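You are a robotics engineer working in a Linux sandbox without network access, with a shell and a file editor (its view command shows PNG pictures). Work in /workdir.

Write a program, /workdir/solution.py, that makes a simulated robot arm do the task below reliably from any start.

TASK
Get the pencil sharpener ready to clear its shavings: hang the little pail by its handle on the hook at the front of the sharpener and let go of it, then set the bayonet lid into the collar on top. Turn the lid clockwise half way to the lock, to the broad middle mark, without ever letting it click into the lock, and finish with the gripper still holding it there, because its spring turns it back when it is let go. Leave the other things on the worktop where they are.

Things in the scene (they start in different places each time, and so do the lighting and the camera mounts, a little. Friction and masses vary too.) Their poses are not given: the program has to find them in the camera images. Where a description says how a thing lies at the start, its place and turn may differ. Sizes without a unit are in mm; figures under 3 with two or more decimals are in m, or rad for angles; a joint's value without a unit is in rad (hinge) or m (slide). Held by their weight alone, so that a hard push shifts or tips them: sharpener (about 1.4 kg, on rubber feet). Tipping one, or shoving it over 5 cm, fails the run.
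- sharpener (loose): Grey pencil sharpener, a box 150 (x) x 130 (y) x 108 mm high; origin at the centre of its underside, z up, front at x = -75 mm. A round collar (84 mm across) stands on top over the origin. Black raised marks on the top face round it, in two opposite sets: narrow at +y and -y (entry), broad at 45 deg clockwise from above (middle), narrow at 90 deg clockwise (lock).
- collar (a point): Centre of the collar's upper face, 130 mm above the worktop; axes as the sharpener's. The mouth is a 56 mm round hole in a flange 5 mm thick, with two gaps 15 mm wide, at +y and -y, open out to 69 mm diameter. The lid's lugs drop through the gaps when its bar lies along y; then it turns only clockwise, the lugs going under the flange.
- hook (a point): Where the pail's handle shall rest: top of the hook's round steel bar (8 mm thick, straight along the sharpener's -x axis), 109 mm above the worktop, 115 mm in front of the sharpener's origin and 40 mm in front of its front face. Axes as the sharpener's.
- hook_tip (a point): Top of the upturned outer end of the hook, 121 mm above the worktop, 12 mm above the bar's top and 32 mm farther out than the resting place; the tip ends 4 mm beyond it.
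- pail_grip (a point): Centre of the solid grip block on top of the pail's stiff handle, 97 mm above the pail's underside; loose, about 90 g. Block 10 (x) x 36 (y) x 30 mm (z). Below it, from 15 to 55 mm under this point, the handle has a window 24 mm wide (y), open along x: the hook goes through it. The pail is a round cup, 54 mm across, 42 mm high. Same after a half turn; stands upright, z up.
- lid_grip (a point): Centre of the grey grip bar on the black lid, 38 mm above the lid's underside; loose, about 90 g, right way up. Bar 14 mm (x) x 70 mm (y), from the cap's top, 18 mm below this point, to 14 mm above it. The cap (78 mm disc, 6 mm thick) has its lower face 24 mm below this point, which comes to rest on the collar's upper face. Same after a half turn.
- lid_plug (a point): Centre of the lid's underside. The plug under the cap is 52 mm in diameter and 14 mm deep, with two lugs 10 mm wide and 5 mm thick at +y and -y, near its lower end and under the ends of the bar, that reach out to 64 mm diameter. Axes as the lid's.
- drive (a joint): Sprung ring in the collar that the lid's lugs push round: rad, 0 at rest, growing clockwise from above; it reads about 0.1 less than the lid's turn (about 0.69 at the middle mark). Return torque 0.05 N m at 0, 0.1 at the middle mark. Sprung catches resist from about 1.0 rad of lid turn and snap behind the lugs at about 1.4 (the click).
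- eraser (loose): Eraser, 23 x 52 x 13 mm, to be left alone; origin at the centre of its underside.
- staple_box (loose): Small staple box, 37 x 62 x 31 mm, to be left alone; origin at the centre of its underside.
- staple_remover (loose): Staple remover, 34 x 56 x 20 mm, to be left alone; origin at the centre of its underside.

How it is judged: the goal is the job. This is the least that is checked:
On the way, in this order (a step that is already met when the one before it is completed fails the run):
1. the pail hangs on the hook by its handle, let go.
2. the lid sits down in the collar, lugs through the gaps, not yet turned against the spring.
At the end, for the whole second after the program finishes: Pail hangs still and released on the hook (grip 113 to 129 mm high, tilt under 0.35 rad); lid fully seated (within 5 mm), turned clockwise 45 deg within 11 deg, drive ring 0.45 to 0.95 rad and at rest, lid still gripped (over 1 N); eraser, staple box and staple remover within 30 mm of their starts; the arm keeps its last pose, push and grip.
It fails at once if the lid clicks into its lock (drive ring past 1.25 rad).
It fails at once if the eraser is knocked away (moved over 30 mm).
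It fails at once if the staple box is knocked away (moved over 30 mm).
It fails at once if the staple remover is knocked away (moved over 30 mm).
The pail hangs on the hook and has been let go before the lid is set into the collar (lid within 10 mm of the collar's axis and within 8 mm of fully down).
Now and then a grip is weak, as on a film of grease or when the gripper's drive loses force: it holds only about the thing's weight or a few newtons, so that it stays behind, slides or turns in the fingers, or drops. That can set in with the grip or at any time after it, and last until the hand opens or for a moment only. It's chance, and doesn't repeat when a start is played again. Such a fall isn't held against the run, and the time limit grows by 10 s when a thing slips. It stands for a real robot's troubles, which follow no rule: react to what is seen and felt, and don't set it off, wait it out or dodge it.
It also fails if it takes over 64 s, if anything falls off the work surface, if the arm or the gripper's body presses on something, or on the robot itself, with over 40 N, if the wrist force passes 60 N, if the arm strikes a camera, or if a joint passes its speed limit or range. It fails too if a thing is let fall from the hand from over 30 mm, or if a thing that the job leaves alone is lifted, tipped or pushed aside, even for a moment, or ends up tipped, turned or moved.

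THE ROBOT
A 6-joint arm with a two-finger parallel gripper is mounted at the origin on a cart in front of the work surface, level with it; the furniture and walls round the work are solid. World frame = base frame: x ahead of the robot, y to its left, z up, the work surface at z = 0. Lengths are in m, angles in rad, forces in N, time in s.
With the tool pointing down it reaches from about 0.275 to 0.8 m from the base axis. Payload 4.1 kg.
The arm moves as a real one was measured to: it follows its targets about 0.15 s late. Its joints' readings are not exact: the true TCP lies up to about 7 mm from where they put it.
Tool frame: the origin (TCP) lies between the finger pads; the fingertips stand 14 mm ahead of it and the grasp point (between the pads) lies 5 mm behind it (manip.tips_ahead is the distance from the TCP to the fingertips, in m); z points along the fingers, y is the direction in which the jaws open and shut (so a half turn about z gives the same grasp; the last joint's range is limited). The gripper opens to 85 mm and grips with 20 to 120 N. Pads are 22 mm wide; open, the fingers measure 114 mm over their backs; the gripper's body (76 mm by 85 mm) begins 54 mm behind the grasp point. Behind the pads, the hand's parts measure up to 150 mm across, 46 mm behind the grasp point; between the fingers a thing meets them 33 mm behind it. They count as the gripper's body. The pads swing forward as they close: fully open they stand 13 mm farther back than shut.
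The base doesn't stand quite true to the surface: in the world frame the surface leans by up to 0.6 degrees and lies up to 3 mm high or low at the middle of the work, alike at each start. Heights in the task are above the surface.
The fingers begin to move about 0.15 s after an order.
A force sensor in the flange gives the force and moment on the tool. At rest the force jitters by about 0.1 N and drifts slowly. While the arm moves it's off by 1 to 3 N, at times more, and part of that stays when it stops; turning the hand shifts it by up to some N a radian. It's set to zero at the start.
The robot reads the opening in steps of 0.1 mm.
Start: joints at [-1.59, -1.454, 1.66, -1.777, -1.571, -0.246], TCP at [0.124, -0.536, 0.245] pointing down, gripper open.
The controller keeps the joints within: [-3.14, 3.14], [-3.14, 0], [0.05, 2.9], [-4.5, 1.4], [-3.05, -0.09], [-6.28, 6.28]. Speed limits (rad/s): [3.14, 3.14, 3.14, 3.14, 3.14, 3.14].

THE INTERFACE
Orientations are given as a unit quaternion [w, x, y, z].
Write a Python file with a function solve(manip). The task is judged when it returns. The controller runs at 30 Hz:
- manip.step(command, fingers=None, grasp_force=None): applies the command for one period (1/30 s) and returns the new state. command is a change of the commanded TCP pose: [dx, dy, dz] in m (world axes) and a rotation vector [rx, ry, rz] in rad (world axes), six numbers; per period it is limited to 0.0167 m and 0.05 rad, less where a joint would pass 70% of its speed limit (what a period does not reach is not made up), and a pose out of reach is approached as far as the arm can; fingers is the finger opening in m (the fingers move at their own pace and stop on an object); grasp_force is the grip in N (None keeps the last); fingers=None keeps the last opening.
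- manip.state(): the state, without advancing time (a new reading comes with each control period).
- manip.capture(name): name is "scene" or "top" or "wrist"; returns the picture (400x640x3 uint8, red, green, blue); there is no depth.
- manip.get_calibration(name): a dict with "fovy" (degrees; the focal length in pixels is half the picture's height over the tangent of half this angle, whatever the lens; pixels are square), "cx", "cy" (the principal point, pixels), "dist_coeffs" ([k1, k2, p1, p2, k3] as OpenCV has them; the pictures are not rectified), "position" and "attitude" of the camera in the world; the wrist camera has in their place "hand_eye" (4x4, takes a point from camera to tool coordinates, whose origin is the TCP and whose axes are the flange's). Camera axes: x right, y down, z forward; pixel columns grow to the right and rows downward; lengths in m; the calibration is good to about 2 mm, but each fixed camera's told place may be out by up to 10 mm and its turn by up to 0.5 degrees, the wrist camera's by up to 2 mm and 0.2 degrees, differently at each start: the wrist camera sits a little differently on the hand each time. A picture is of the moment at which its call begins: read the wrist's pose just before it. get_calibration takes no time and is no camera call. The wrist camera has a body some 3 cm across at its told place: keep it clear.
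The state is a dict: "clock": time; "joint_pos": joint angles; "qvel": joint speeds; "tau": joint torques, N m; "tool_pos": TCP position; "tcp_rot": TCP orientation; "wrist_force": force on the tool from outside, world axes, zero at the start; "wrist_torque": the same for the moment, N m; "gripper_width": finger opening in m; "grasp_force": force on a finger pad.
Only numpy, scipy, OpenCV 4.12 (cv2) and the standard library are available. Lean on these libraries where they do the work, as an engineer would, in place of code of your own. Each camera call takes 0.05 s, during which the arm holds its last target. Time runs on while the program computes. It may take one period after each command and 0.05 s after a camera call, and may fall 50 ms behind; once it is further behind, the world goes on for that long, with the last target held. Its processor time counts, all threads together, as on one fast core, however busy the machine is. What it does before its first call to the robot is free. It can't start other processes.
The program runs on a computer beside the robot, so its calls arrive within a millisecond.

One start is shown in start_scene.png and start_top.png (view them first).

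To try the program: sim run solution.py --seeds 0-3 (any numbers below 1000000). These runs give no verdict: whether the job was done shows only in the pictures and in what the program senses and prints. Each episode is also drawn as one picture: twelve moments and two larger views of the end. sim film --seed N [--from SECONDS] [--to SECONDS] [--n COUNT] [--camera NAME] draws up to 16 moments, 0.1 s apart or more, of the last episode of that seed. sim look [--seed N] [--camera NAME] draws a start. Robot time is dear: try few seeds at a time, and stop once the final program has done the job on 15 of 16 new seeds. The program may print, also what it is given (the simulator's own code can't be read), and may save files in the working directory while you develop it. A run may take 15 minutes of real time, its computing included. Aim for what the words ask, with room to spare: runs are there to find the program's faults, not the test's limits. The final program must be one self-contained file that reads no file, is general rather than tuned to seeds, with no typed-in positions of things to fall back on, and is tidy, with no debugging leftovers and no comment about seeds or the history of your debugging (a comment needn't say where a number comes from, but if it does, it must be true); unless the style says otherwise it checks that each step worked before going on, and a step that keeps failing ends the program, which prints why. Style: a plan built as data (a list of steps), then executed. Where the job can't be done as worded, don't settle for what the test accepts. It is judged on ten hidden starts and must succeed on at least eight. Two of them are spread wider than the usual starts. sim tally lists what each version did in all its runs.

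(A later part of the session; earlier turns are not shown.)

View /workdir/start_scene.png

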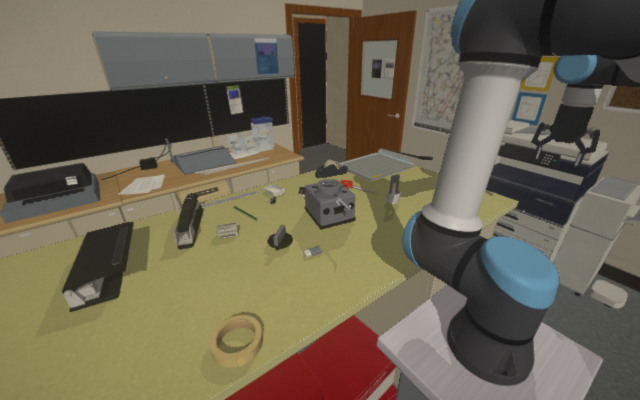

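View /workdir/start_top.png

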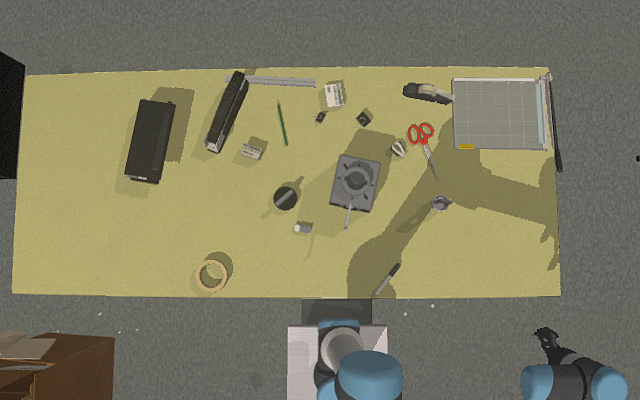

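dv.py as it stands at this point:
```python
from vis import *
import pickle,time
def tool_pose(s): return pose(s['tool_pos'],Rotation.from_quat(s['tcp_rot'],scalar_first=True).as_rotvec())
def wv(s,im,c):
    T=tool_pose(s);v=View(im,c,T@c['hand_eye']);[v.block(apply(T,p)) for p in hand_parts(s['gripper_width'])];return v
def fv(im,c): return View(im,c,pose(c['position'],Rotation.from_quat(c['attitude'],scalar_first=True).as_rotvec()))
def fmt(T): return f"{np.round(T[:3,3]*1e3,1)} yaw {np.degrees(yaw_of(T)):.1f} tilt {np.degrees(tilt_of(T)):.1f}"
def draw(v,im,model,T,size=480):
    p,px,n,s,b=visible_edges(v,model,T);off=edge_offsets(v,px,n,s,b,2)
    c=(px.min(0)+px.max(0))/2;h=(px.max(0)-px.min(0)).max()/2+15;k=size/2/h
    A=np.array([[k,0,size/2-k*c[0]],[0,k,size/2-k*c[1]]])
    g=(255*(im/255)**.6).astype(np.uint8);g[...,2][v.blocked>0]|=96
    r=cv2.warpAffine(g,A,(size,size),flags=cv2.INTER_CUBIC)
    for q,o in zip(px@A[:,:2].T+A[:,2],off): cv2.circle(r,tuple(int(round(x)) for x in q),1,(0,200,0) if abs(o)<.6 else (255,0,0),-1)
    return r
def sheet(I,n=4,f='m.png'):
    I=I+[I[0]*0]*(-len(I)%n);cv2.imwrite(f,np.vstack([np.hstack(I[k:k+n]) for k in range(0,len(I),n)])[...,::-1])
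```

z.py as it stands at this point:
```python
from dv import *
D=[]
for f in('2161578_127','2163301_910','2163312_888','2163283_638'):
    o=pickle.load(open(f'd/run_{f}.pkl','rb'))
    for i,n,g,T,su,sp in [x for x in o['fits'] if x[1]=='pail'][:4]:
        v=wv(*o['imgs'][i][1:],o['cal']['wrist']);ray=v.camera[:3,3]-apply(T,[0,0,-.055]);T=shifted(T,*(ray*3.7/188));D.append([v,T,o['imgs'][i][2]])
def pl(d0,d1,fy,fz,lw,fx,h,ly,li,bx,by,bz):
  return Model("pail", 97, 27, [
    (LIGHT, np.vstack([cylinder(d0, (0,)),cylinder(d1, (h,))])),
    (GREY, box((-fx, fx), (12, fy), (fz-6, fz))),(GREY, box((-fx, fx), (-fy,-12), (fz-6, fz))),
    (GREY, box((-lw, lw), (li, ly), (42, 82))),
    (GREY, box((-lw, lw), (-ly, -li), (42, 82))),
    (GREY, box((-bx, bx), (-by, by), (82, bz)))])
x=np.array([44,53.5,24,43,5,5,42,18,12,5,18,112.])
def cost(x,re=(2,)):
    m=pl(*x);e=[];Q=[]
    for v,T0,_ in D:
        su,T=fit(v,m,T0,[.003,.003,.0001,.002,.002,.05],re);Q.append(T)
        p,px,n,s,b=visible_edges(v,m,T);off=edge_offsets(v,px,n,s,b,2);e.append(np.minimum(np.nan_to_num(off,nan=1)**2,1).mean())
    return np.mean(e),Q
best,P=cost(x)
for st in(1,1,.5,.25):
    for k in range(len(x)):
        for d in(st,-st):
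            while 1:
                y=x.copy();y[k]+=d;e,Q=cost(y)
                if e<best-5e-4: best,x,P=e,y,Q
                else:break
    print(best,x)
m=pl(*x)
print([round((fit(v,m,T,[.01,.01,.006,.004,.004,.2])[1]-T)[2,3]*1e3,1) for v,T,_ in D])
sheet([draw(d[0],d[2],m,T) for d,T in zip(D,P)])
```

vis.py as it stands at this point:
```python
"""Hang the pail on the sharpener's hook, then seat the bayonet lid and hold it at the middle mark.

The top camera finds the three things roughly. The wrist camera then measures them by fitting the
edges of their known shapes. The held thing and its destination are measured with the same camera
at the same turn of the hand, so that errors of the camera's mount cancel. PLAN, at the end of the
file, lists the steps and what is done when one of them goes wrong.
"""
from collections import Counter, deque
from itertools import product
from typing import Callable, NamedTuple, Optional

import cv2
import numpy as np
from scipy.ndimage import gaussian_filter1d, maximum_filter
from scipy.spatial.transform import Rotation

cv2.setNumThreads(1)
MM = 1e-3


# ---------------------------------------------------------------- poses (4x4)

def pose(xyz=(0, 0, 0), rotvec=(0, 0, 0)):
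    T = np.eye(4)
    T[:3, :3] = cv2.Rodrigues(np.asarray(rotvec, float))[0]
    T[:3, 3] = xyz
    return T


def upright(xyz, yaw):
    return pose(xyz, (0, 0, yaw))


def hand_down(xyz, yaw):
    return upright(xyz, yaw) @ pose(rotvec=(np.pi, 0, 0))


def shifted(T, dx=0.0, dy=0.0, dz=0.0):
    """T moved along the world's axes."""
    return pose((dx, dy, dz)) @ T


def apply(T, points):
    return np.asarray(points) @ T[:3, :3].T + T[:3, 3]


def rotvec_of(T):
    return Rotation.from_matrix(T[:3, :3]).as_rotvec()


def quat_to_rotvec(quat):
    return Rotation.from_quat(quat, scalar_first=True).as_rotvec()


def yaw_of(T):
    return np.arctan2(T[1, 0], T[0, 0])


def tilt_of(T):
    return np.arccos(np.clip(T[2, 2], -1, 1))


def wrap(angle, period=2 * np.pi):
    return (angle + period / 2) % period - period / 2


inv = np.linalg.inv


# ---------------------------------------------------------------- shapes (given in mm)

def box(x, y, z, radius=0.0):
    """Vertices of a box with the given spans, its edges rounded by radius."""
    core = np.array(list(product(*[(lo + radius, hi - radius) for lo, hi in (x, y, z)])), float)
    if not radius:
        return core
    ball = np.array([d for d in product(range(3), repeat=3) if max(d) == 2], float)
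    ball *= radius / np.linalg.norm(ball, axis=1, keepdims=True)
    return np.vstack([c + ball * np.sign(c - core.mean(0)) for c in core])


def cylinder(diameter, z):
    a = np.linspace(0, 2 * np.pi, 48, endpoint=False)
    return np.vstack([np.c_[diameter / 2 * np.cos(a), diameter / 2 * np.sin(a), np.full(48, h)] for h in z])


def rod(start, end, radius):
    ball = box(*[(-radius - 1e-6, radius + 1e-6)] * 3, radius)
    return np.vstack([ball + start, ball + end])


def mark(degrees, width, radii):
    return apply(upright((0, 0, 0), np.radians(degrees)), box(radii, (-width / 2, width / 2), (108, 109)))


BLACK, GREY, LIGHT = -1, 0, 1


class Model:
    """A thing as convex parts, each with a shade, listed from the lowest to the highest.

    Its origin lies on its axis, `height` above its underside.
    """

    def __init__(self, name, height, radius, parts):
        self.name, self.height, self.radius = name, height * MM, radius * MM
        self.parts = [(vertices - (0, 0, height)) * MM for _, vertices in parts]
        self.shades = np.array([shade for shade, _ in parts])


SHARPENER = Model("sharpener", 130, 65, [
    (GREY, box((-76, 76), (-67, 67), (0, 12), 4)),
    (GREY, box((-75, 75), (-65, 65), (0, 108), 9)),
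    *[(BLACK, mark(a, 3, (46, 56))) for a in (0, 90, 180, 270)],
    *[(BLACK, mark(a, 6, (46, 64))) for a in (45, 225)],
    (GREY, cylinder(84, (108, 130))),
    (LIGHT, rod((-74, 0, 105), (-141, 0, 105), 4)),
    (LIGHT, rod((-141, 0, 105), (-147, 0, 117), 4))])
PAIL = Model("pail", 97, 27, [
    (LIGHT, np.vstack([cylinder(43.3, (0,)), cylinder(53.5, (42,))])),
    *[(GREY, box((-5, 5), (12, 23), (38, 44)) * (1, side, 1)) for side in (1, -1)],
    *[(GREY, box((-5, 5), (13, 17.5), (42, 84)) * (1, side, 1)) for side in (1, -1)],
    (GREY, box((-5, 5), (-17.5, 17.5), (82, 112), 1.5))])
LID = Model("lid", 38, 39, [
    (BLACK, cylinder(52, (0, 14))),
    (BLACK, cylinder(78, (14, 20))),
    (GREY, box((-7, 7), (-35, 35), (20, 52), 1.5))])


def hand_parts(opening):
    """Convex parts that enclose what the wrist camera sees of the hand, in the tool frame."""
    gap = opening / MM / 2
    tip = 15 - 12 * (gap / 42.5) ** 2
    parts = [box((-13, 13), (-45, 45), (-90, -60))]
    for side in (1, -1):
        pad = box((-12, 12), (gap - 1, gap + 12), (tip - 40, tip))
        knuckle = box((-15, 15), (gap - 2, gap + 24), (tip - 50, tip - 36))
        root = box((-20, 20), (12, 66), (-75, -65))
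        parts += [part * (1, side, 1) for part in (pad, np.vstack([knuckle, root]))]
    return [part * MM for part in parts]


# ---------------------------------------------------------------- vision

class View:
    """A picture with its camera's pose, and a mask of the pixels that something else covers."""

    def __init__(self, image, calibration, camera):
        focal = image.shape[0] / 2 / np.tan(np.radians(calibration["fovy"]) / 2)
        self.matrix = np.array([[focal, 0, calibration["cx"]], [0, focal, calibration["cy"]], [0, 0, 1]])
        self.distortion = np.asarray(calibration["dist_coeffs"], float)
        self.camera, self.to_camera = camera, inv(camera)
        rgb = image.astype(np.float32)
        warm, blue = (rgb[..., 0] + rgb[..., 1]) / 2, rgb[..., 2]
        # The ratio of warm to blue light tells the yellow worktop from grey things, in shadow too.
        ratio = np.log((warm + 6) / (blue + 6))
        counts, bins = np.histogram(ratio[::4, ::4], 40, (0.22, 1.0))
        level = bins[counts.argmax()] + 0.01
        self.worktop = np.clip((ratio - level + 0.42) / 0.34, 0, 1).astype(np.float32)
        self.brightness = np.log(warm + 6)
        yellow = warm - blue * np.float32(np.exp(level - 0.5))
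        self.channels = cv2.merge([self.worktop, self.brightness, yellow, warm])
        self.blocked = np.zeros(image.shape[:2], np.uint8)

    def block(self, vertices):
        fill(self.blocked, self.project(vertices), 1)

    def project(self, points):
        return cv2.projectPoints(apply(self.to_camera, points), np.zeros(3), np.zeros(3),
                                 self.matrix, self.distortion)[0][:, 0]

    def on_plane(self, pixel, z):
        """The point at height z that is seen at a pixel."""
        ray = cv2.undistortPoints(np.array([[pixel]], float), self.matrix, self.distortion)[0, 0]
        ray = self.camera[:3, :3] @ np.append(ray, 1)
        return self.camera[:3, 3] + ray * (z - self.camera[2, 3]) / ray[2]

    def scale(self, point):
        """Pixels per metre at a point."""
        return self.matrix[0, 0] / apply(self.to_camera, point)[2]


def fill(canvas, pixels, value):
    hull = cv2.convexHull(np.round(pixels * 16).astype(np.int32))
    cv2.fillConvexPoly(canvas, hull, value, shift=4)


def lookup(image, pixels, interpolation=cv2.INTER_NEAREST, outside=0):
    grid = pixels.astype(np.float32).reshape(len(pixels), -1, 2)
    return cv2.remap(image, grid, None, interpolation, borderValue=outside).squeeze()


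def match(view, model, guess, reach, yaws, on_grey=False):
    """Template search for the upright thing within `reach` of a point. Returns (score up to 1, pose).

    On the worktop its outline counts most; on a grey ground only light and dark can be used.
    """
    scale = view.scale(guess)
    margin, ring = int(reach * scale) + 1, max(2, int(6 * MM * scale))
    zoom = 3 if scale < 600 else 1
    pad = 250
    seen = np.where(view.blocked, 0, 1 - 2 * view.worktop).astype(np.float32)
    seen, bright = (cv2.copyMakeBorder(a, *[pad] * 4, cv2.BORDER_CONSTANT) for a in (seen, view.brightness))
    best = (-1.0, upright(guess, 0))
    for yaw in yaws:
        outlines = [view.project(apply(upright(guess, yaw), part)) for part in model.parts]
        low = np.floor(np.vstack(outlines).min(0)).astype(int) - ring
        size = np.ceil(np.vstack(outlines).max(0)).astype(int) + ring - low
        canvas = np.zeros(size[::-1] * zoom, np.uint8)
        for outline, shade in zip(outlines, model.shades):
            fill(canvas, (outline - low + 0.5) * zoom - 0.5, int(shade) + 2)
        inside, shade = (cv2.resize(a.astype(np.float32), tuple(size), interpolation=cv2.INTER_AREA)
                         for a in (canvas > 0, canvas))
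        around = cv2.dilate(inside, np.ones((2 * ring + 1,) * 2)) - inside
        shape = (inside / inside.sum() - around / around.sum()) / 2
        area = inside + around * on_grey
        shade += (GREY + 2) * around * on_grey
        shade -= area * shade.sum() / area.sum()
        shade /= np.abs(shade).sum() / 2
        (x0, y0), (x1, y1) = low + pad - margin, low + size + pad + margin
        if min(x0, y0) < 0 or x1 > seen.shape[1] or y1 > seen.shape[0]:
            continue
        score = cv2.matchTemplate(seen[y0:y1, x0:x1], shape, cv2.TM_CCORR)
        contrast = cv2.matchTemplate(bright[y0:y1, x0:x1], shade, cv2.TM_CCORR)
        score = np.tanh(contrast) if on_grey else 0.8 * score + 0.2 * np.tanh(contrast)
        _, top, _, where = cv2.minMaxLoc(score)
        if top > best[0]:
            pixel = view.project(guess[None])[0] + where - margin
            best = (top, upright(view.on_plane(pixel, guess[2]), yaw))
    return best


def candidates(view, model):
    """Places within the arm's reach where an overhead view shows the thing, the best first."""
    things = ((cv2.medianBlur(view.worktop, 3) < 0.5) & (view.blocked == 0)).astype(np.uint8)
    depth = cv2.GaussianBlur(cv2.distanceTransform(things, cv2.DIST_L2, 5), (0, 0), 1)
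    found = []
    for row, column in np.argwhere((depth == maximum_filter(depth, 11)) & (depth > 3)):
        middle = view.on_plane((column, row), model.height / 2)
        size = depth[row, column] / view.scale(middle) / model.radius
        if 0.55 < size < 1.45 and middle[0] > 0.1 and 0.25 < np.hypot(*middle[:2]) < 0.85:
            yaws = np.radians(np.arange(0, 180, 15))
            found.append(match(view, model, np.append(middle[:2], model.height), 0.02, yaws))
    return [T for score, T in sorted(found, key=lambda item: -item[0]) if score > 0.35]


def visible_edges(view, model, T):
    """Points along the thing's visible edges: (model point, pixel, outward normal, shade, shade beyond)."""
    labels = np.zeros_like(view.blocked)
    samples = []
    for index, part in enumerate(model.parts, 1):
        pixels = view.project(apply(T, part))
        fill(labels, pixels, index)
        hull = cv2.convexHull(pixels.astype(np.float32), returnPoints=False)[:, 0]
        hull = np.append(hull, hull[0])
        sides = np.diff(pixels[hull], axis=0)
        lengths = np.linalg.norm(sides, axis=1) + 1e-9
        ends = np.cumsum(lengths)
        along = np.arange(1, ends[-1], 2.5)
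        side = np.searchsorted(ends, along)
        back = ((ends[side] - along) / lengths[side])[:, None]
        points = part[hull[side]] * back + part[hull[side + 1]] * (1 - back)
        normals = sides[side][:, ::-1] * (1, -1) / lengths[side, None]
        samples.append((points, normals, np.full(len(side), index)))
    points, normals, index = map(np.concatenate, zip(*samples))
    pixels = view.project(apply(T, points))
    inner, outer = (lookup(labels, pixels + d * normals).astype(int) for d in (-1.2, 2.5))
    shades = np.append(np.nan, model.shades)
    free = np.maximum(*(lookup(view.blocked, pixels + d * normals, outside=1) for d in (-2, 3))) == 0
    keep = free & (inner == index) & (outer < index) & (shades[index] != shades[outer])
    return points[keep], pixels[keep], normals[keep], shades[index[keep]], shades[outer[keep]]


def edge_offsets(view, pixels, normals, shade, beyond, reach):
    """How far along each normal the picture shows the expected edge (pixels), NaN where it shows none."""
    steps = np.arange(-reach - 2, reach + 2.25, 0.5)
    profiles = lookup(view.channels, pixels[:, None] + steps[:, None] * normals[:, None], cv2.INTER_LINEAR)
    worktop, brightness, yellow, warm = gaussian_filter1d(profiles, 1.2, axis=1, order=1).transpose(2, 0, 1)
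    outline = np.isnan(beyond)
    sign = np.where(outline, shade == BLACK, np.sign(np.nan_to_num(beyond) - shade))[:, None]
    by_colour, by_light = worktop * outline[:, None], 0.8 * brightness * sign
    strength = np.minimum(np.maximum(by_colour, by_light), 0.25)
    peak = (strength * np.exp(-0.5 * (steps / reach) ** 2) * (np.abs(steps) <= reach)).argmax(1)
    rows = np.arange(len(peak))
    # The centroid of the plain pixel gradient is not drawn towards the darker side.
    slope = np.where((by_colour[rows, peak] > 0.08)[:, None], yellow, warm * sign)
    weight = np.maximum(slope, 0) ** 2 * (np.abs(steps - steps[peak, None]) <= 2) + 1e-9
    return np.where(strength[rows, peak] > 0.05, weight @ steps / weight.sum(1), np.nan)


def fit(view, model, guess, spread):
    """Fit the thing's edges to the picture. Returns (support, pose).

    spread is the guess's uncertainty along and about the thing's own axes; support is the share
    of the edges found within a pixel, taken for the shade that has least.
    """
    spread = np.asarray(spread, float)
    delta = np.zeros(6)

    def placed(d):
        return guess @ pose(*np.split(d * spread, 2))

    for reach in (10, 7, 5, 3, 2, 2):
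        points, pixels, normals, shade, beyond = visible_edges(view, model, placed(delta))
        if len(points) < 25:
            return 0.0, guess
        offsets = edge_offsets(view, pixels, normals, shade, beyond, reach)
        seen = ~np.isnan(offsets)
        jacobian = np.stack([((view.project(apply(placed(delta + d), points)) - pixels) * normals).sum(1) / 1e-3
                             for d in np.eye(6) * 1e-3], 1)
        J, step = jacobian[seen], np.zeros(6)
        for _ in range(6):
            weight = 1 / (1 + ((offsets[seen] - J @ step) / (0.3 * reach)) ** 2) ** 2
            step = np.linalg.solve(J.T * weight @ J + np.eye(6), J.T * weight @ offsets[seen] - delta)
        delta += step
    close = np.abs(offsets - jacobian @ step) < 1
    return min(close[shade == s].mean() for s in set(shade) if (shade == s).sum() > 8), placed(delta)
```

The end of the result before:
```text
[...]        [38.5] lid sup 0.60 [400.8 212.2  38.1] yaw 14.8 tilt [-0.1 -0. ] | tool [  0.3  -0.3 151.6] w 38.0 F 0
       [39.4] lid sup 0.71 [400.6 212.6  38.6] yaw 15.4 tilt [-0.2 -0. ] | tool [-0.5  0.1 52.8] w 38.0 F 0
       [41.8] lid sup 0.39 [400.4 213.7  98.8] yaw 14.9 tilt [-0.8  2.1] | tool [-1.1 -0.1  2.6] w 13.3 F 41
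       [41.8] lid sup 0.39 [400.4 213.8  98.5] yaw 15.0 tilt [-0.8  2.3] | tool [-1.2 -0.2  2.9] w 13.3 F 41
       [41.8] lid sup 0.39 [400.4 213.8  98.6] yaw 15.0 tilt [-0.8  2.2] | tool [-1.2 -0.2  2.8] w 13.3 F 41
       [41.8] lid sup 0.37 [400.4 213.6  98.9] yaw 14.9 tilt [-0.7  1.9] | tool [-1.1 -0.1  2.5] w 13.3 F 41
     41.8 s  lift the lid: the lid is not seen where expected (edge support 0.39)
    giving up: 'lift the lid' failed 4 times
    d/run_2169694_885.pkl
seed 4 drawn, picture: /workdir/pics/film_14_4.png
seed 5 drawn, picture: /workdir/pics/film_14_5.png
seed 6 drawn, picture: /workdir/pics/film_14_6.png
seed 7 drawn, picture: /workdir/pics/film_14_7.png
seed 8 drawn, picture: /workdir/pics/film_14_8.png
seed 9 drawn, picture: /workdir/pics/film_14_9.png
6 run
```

```bash
cd /workdir; cat > z.py <<'E'
from dv import *
I=[]
for f,ts in (('2169447_753',(16.5,19.7,31.8)),('2169694_885',(15.4,18.7)),('2168821_890',(15.5,18.8)),('2168826_211',(19.9,))):
    o=pickle.load(open(f'd/run_{f}.pkl','rb'))
    for t in ts:
        i,n,g,T,su,sp=[x for x in o['fits'] if abs(o['imgs'][x[0]][1]['clock']-t)<.06][0]
        v=wv(*o['imgs'][i][1:],o['cal']['wrist']);I.append(draw(v,o['imgs'][i][2],LID,T))
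o=pickle.load(open(f'd/run_2168610_786.pkl','rb'));im=o['imgs'][0][2];tv=fv(im,o['cal']['top'])
I+=[cv2.resize(x,(480,480),interpolation=0) for x in(im[160:280,370:490],np.repeat(np.uint8(tv.worktop*255)[160:280,370:490,None],3,2),im[:,120:520],np.repeat(np.uint8(tv.worktop*255)[:,120:520,None],3,2))]
sheet(I)
o=pickle.load(open(f'd/run_2169447_753.pkl','rb'))
print([(round(s['clock'],2),round(s['grasp_force'],1),round(s['gripper_width']*1e3,1)) for s in o['states'] if 20.4<s['clock']<21.3 or 52.8<s['clock']<53.6])
print([(round(s['clock'],2),round(s['wrist_force'][2],1),round(s['tool_pos'][2]*1e3,1),round(s['grasp_force'])) for s in o['states'] if 23.5<s['clock']<24.7 or 35.8<s['clock']<36.7])
E
python3 z.py
```

View /workdir/m.png

```text
[(20.43, 40.4, 13.4), (20.46, 40.4, 13.4), (20.49, 40.4, 13.4), (20.52, 40.4, 13.4), (20.56, 40.4, 13.4), (20.59, 40.4, 13.4), (20.62, 40.4, 13.4), (20.66, 40.4, 13.4), (20.69, 40.4, 13.4), (20.73, 40.4, 13.4), (20.76, 40.3, 13.4), (20.79, 40.3, 13.4), (20.82, 11.9, 13.8), (20.86, 7.8, 13.8), (20.89, 7.0, 13.8), (20.93, 46.6, 13.2), (20.96, 45.9, 13.2), (20.99, 45.9, 13.2), (21.02, 45.9, 13.2), (21.06, 45.9, 13.2), (21.09, 45.9, 13.2), (21.12, 45.9, 13.2), (21.16, 45.9, 13.2), (21.19, 45.9, 13.2), (21.23, 45.9, 13.2), (21.26, 46.0, 13.2), (21.29, 46.0, 13.2), (52.83, 0.0, 27.1), (52.86, 0.0, 22.2), (52.89, 0.0, 17.2), (52.92, 40.8, 13.4), (52.96, 40.8, 13.4), (52.99, 40.8, 13.4), (53.02, 40.8, 13.4), (53.06, 40.8, 13.4), (53.09, 40.8, 13.4), (53.12, 40.4, 13.4), (53.16, 27.5, 13.6), (53.19, 19.1, 13.7), (53.23, 17.6, 13.7), (53.26, 17.0, 13.7), (53.29, 16.8, 13.7), (53.33, 16.8, 13.7), (53.36, 16.8, 13.7), (53.39, 16.8, 13.7), (53.42, 16.8, 13.7), (53.46, 16.8, 13.7), (53.49, 16.8, 13.7), (53.52, 16.8, 13.7), (53.56, 16.8, 13.7), (53.59, 16.8, 13.7)]
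[(23.52, np.float64(-0.3), np.float64(51.4), 46), (23.56, np.float64(-0.9), np.float64(50.5), 46), (23.59, np.float64(-0.7), np.float64(49.7), 46), (23.62, np.float64(-1.0), np.float64(48.9), 46), (23.66, np.float64(-1.1), np.float64(48.1), 46), (23.69, np.float64(-0.6), np.float64(47.3), 46), (23.73, np.float64(-0.8), np.float64(46.5), 46), (23.76, np.float64(-0.7), np.float64(45.6), 46), (23.79, np.float64(-0.8), np.float64(44.8), 46), (23.82, np.float64(-1.0), np.float64(44.0), 46), (23.86, np.float64(5.0), np.float64(43.2), 47), (23.89, np.float64(29.3), np.float64(42.8), 50), (23.93, np.float64(28.7), np.float64(42.6), 50), (23.96, np.float64(17.9), np.float64(42.7), 49), (23.99, np.float64(9.2), np.float64(42.9), 48), (24.02, np.float64(3.9), np.float64(43.0), 47), (24.06, np.float64(0.9), np.float64(43.1), 46), (24.09, np.float64(0.2), np.float64(43.0), 46), (24.12, np.float64(-0.3), np.float64(43.1), 46), (24.16, np.float64(-0.6), np.float64(43.1), 46), (24.19, np.float64(-0.5), np.float64(43.1), 46), (24.23, np.float64(-0.7), np.float64(43.1), 46), (24.26, np.float64(0.0), np.float64(43.1), 0), (24.29, np.float64(0.4), np.float64(43.1), 0), (24.32, np.float64(0.2), np.float64(43.1), 0), (24.36, np.float64(0.1), np.float64(43.2), 0), (24.39, np.float64(0.3), np.float64(43.1), 0), (24.43, np.float64(0.4), np.float64(43.2), 0), (24.46, np.float64(0.2), np.float64(43.2), 0), (24.49, np.float64(0.4), np.float64(43.2), 0), (24.52, np.float64(0.4), np.float64(43.2), 0), (24.56, np.float64(0.1), np.float64(43.2), 0), (24.59, np.float64(0.0), np.float64(43.1), 0), (24.62, np.float64(-0.1), np.float64(43.2), 0), (24.66, np.float64(-0.5), np.float64(43.4), 0), (24.69, np.float64(-0.7), np.float64(44.1), 0), (35.83, np.float64(-0.8), np.float64(42.4), 40), (35.86, np.float64(-0.9), np.float64(41.6), 40), (35.89, np.float64(-0.6), np.float64(40.9), 40), (35.92, np.float64(-0.9), np.float64(40.2), 40), (35.96, np.float64(15.2), np.float64(39.9), 43), (35.99, np.float64(16.9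), np.float64(39.8), 43), (36.02, np.float64(15.1), np.float64(39.8), 43), (36.06, np.float64(9.5), np.float64(39.9), 42), (36.09, np.float64(6.1), np.float64(39.9), 41), (36.12, np.float64(3.7), np.float64(40.0), 41), (36.16, np.float64(2.4), np.float64(40.0), 41), (36.19, np.float64(1.7), np.float64(40.0), 41), (36.23, np.float64(1.8), np.float64(40.0), 41), (36.26, np.float64(1.9), np.float64(40.0), 41), (36.29, np.float64(1.6), np.float64(40.0), 41), (36.33, np.float64(1.9), np.float64(40.0), 41), (36.36, np.float64(0.1), np.float64(40.0), 0), (36.39, np.float64(0.3), np.float64(39.9), 0), (36.42, np.float64(0.4), np.float64(39.9), 0), (36.46, np.float64(0.0), np.float64(39.9), 0), (36.49, np.float64(0.4), np.float64(39.9), 0), (36.52, np.float64(0.1), np.float64(39.8), 0), (36.56, np.float64(0.2), np.float64(39.8), 0), (36.59, np.float64(0.4), np.float64(39.9), 0), (36.62, np.float64(0.4), np.float64(39.9), 0), (36.66, np.float64(0.3), np.float64(39.8), 0), (36.69, np.float64(0.2), np.float64(39.8), 0)]
```

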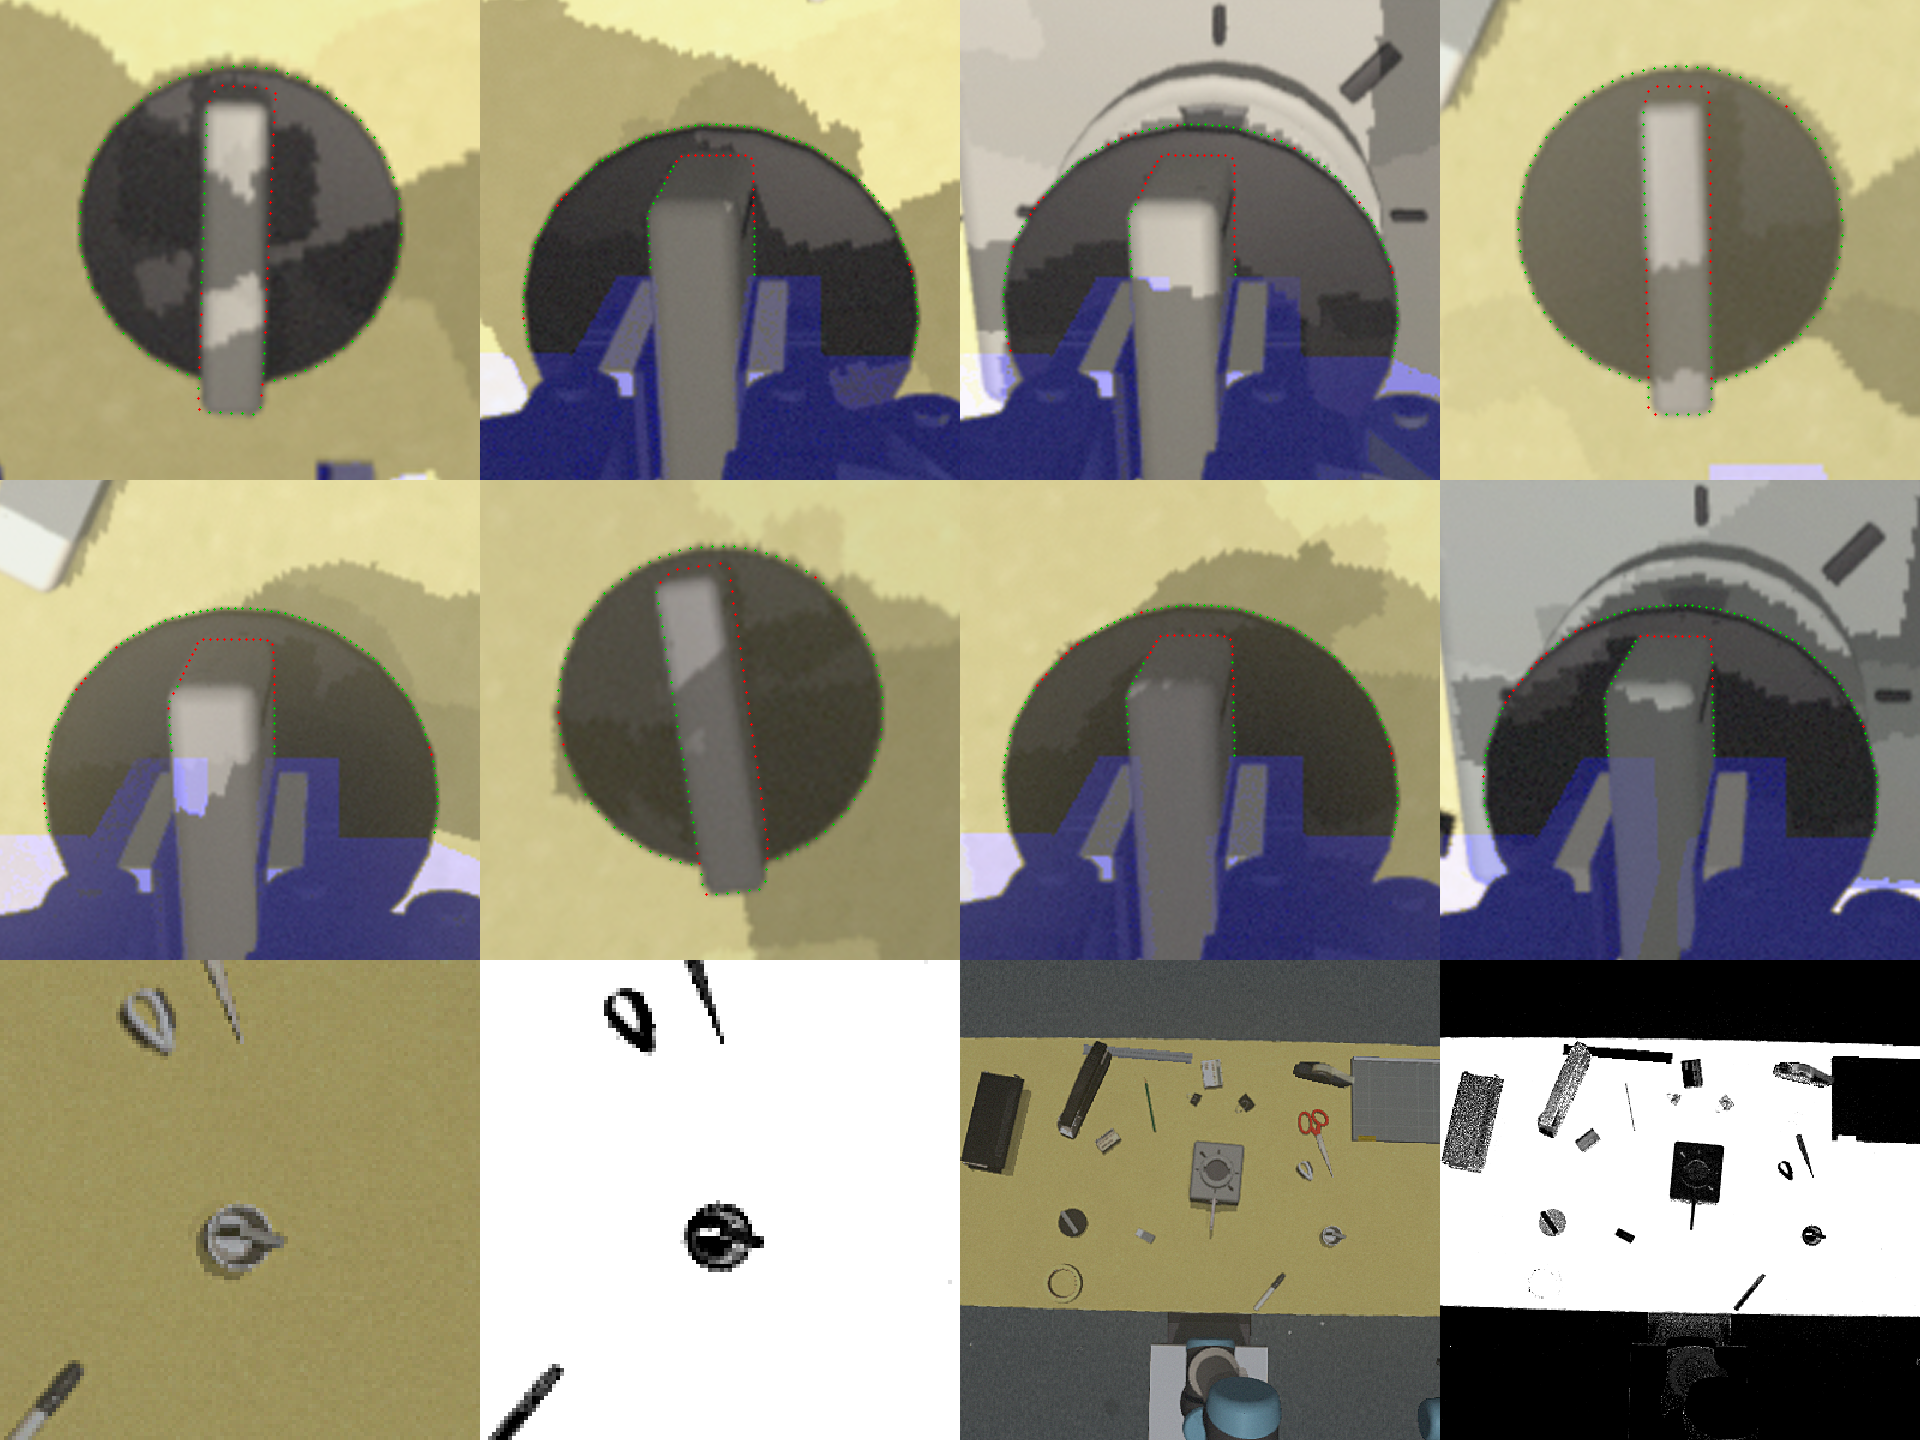

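```bash
cd /workdir; python3 - <<'E'
s=open('vis.py').read()
s=s.replace('''        rgb = image.astype(np.float32)
''','''        # Glare lays a veil of the picture's own colour over it; the darkest pixels show how much.
        veil = np.percentile(cv2.blur(image, (3, 3))[::3, ::3].reshape(-1, 3), 0.5, axis=0)
        rgb = np.maximum(image.astype(np.float32) - veil.astype(np.float32), 0)
''')
s=s.replace("np.log((warm + 6) / (blue + 6))","np.log((warm + 20) / (blue + 20))").replace("np.log(warm + 6)","np.log(warm + 20)")
s=s.replace("self.worktop = np.clip((ratio - level + 0.42) / 0.34, 0, 1).astype(np.float32)","self.worktop = np.clip((ratio - level + 0.42) / 0.28, 0, 1).astype(np.float32)")
s=s.replace("(GREY, box((-7, 7), (-35, 35), (20, 52), 1.5))])","(GREY, box((-7, 7), (-35, 35), (20, 52), 1.5)),\n    (LIGHT, box((-6.7, 6.7), (-34.5, 34.5), (51, 52)))])")
a=s.index("def candidates");b=s.index("def visible_edges")
s=s[:a]+'''def candidates(view, model):
    """Poses within the arm's reach at which a view from above may show the thing, the best first."""
    radius = model.radius * view.scale(view.on_plane(view.matrix[:2, 2], model.height / 2))
    out = np.hypot(*np.mgrid[-int(1.6 * radius):int(1.6 * radius) + 1, -int(1.6 * radius):int(1.6 * radius) + 1]) / radius
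    disc, ring = out < 1, (out > 1.15) & (out < 1.6)
    blobs = cv2.filter2D(np.where(view.blocked, 0, 1 - view.worktop), -1, disc / disc.sum() - ring / ring.sum())
    found = []
    for row, column in np.argwhere((blobs == maximum_filter(blobs, int(2 * radius))) & (blobs > 0.35)):
        x, y, _ = view.on_plane((column, row), model.height / 2)
        if x > 0.2 and 0.25 < np.hypot(x, y) < 0.82:
            found.append(match(view, model, np.array([x, y, model.height]), 0.02, np.radians(np.arange(0, 180, 15))))
    return [T for score, T in sorted(found, key=lambda item: -item[0]) if score > 0.35]


'''+s[b:]
s=s.replace("return min(close[shade == s].mean() for s in set(shade) if (shade == s).sum() > 8), placed(delta)","return np.mean([close[shade == s].mean() for s in set(shade) if (shade == s).sum() > 8]), placed(delta)")
s=s.replace("of the edges found within a pixel, taken for the shade that has least.","of the edges found within a pixel, with each shade counting alike.")
open('vis.py','w').write(s)
E
cat > t_top.py <<'E'
from dv import *
import glob,vis
o=pickle.load(open('d/p1.pkl','rb'));cal=o['cal']['top'];I=[]
om=vis.match
for f in sorted(glob.glob(__import__('sys').argv[1])):
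    im=cv2.imread(f)[...,::-1].copy();tv=fv(im,cal);r=np.repeat(np.uint8(tv.worktop*255)[...,None],3,2);txt=f
    for m,c in((SHARPENER,(255,0,0)),(PAIL,(0,200,0)),(LID,(0,0,255))):
        L=[];vis.match=lambda *a:(L.append(om(*a)),L[-1])[1];C=candidates(tv,m)
        txt+=f" {m.name} {np.round(sorted([l[0] for l in L])[::-1][:3],2)}"
        if C: cv2.circle(r,tuple(int(x) for x in tv.project(C[0][None,:3,3])[0]),18,c,2)
    print(txt);I.append(r[60:320,120:520])
sheet(I,4)
E
cat > t_fit.py <<'E'
from dv import *
import glob,sys
M={m.name:m for m in(SHARPENER,PAIL,LID)}
for f in sorted(glob.glob('d/run_*.pkl')):
    o=pickle.load(open(f,'rb'));out=[];seen=set()
    for i,n,g,T,su,sp in sorted(o['fits'],key=lambda x:(x[0],-x[4])):
        if su<.2 or (i,n) in seen or (n=='sharpener' and i>1): continue
        seen.add((i,n));v=wv(*o['imgs'][i][1:],o['cal']['wrist'])
        if sp[0]==.01 and n!='sharpener': g=match(v,M[n],T[:3,3]+[.01,-.01,0],.03,np.radians(np.arange(0,180,10)))[1]
        s2,T2=fit(v,M[n],g,sp);d=(T2-T)[:3,3]*1e3
        out.append(f"{n[0]}{s2:.2f}"+(f"({d[0]:.1f},{d[1]:.1f},{d[2]:.1f},{np.degrees(wrap(yaw_of(T2)-yaw_of(T),np.pi)):.0f})" if n!='pail' and np.abs(d).max()>.9 or abs(wrap(yaw_of(T2)-yaw_of(T),np.pi))>.03 else ''))
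    print(f[6:],' '.join(out[:16]))
E
python3 t_top.py 'pics/look_*.png'; python3 t_fit.py
```

View /workdir/m.png

```text
pics/look_1.png sharpener [0.83] pail [0.74 0.45 0.45] lid [0.8  0.38 0.38]
pics/look_10.png sharpener [0.61 0.27] pail [0.74 0.46 0.41] lid [0.81 0.38 0.38]
pics/look_11.png sharpener [0.76] pail [0.81 0.38 0.38] lid [0.81 0.4  0.4 ]
pics/look_12.png sharpener [0.84] pail [0.73 0.47 0.42] lid [0.83 0.41 0.41]
pics/look_2.png sharpener [0.83] pail [0.75 0.4  0.4 ] lid [0.85 0.38 0.38]
pics/look_3.png sharpener [0.72] pail [0.83 0.42 0.38] lid [0.83 0.41 0.41]
pics/look_4.png sharpener [0.69] pail [0.79 0.4  0.36] lid [0.81 0.37 0.37]
pics/look_5.png sharpener [0.79] pail [0.83 0.51 0.44] lid [0.85 0.44 0.44]
pics/look_6.png sharpener [0.62 0.26] pail [0.76 0.46 0.39] lid [0.77 0.4  0.4 ]
pics/look_7.png sharpener [0.6] pail [0.59 0.36 0.32] lid [0.41 0.31 0.31]
pics/look_8.png sharpener [0.65] pail [0.77 0.41 0.38] lid [0.83 0.41 0.41]
pics/look_9.png sharpener [0.69] pail [0.77 0.5  0.42] lid [0.82 0.4  0.4 ]
2161427_910.pkl s0.93 p0.90 p0.89 p0.91 p0.94 p0.82 p0.85
2161578_127.pkl s0.94 p0.97 p0.97 p0.97 p1.00 p0.86 p0.87 l0.92 l0.85 l0.77 l0.74 l0.76 l0.76
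2163283_638.pkl s0.92 p0.89 p0.99 p0.96 p0.97 p0.83 p0.90 l0.86 l0.85 l0.75 l0.74 l0.70 l0.74
2163301_910.pkl s0.94 p0.90 p0.90 p0.92 p0.95 p0.82 p0.81 l0.99 l0.82 l0.79 l0.88 l0.90 l0.85
2163312_888.pkl s0.94 p0.89 p0.96 p0.93 p0.95 p0.84 p0.86 l0.98(0.1,0.1,-0.3,2) l0.79 l0.76 l0.79 l0.81 l0.78
2165088_638.pkl s0.93 p0.89 p0.98 p0.94 p0.97 p0.83 p0.89 l0.86 l0.85 l0.69 l0.74 l0.73
2168610_786.pkl s0.95
2168821_890.pkl s0.94 p0.99 p0.99 p0.97 p0.95 p0.88 p0.88 l0.61 l0.74 l0.57 l0.77 l0.81 l0.80
2168826_211.pkl s0.95 p0.96 p0.97 p0.96 p0.96 p0.85 p0.86 l0.68 l0.77 l0.68 l0.67 l0.73 l0.65
2169321_511.pkl s0.95 p0.89 p0.91 p0.98 p0.97 p0.85 p0.86 l0.83 l0.91 l0.87 l0.85 l0.86 l0.85
2169447_753.pkl s0.95 p0.86 p0.91 p0.98 p1.00 p0.89 p0.85 l0.96 l0.77 l0.61 l0.66 l0.77 l0.62 l0.63 l0.65 l0.74
2169694_885.pkl s0.93 p0.87 p0.86 p0.84 p0.91 p0.84 p0.81 l0.88 l0.66 l0.63 l0.88 l0.69 l0.64 l0.59 l0.66 l0.61
```

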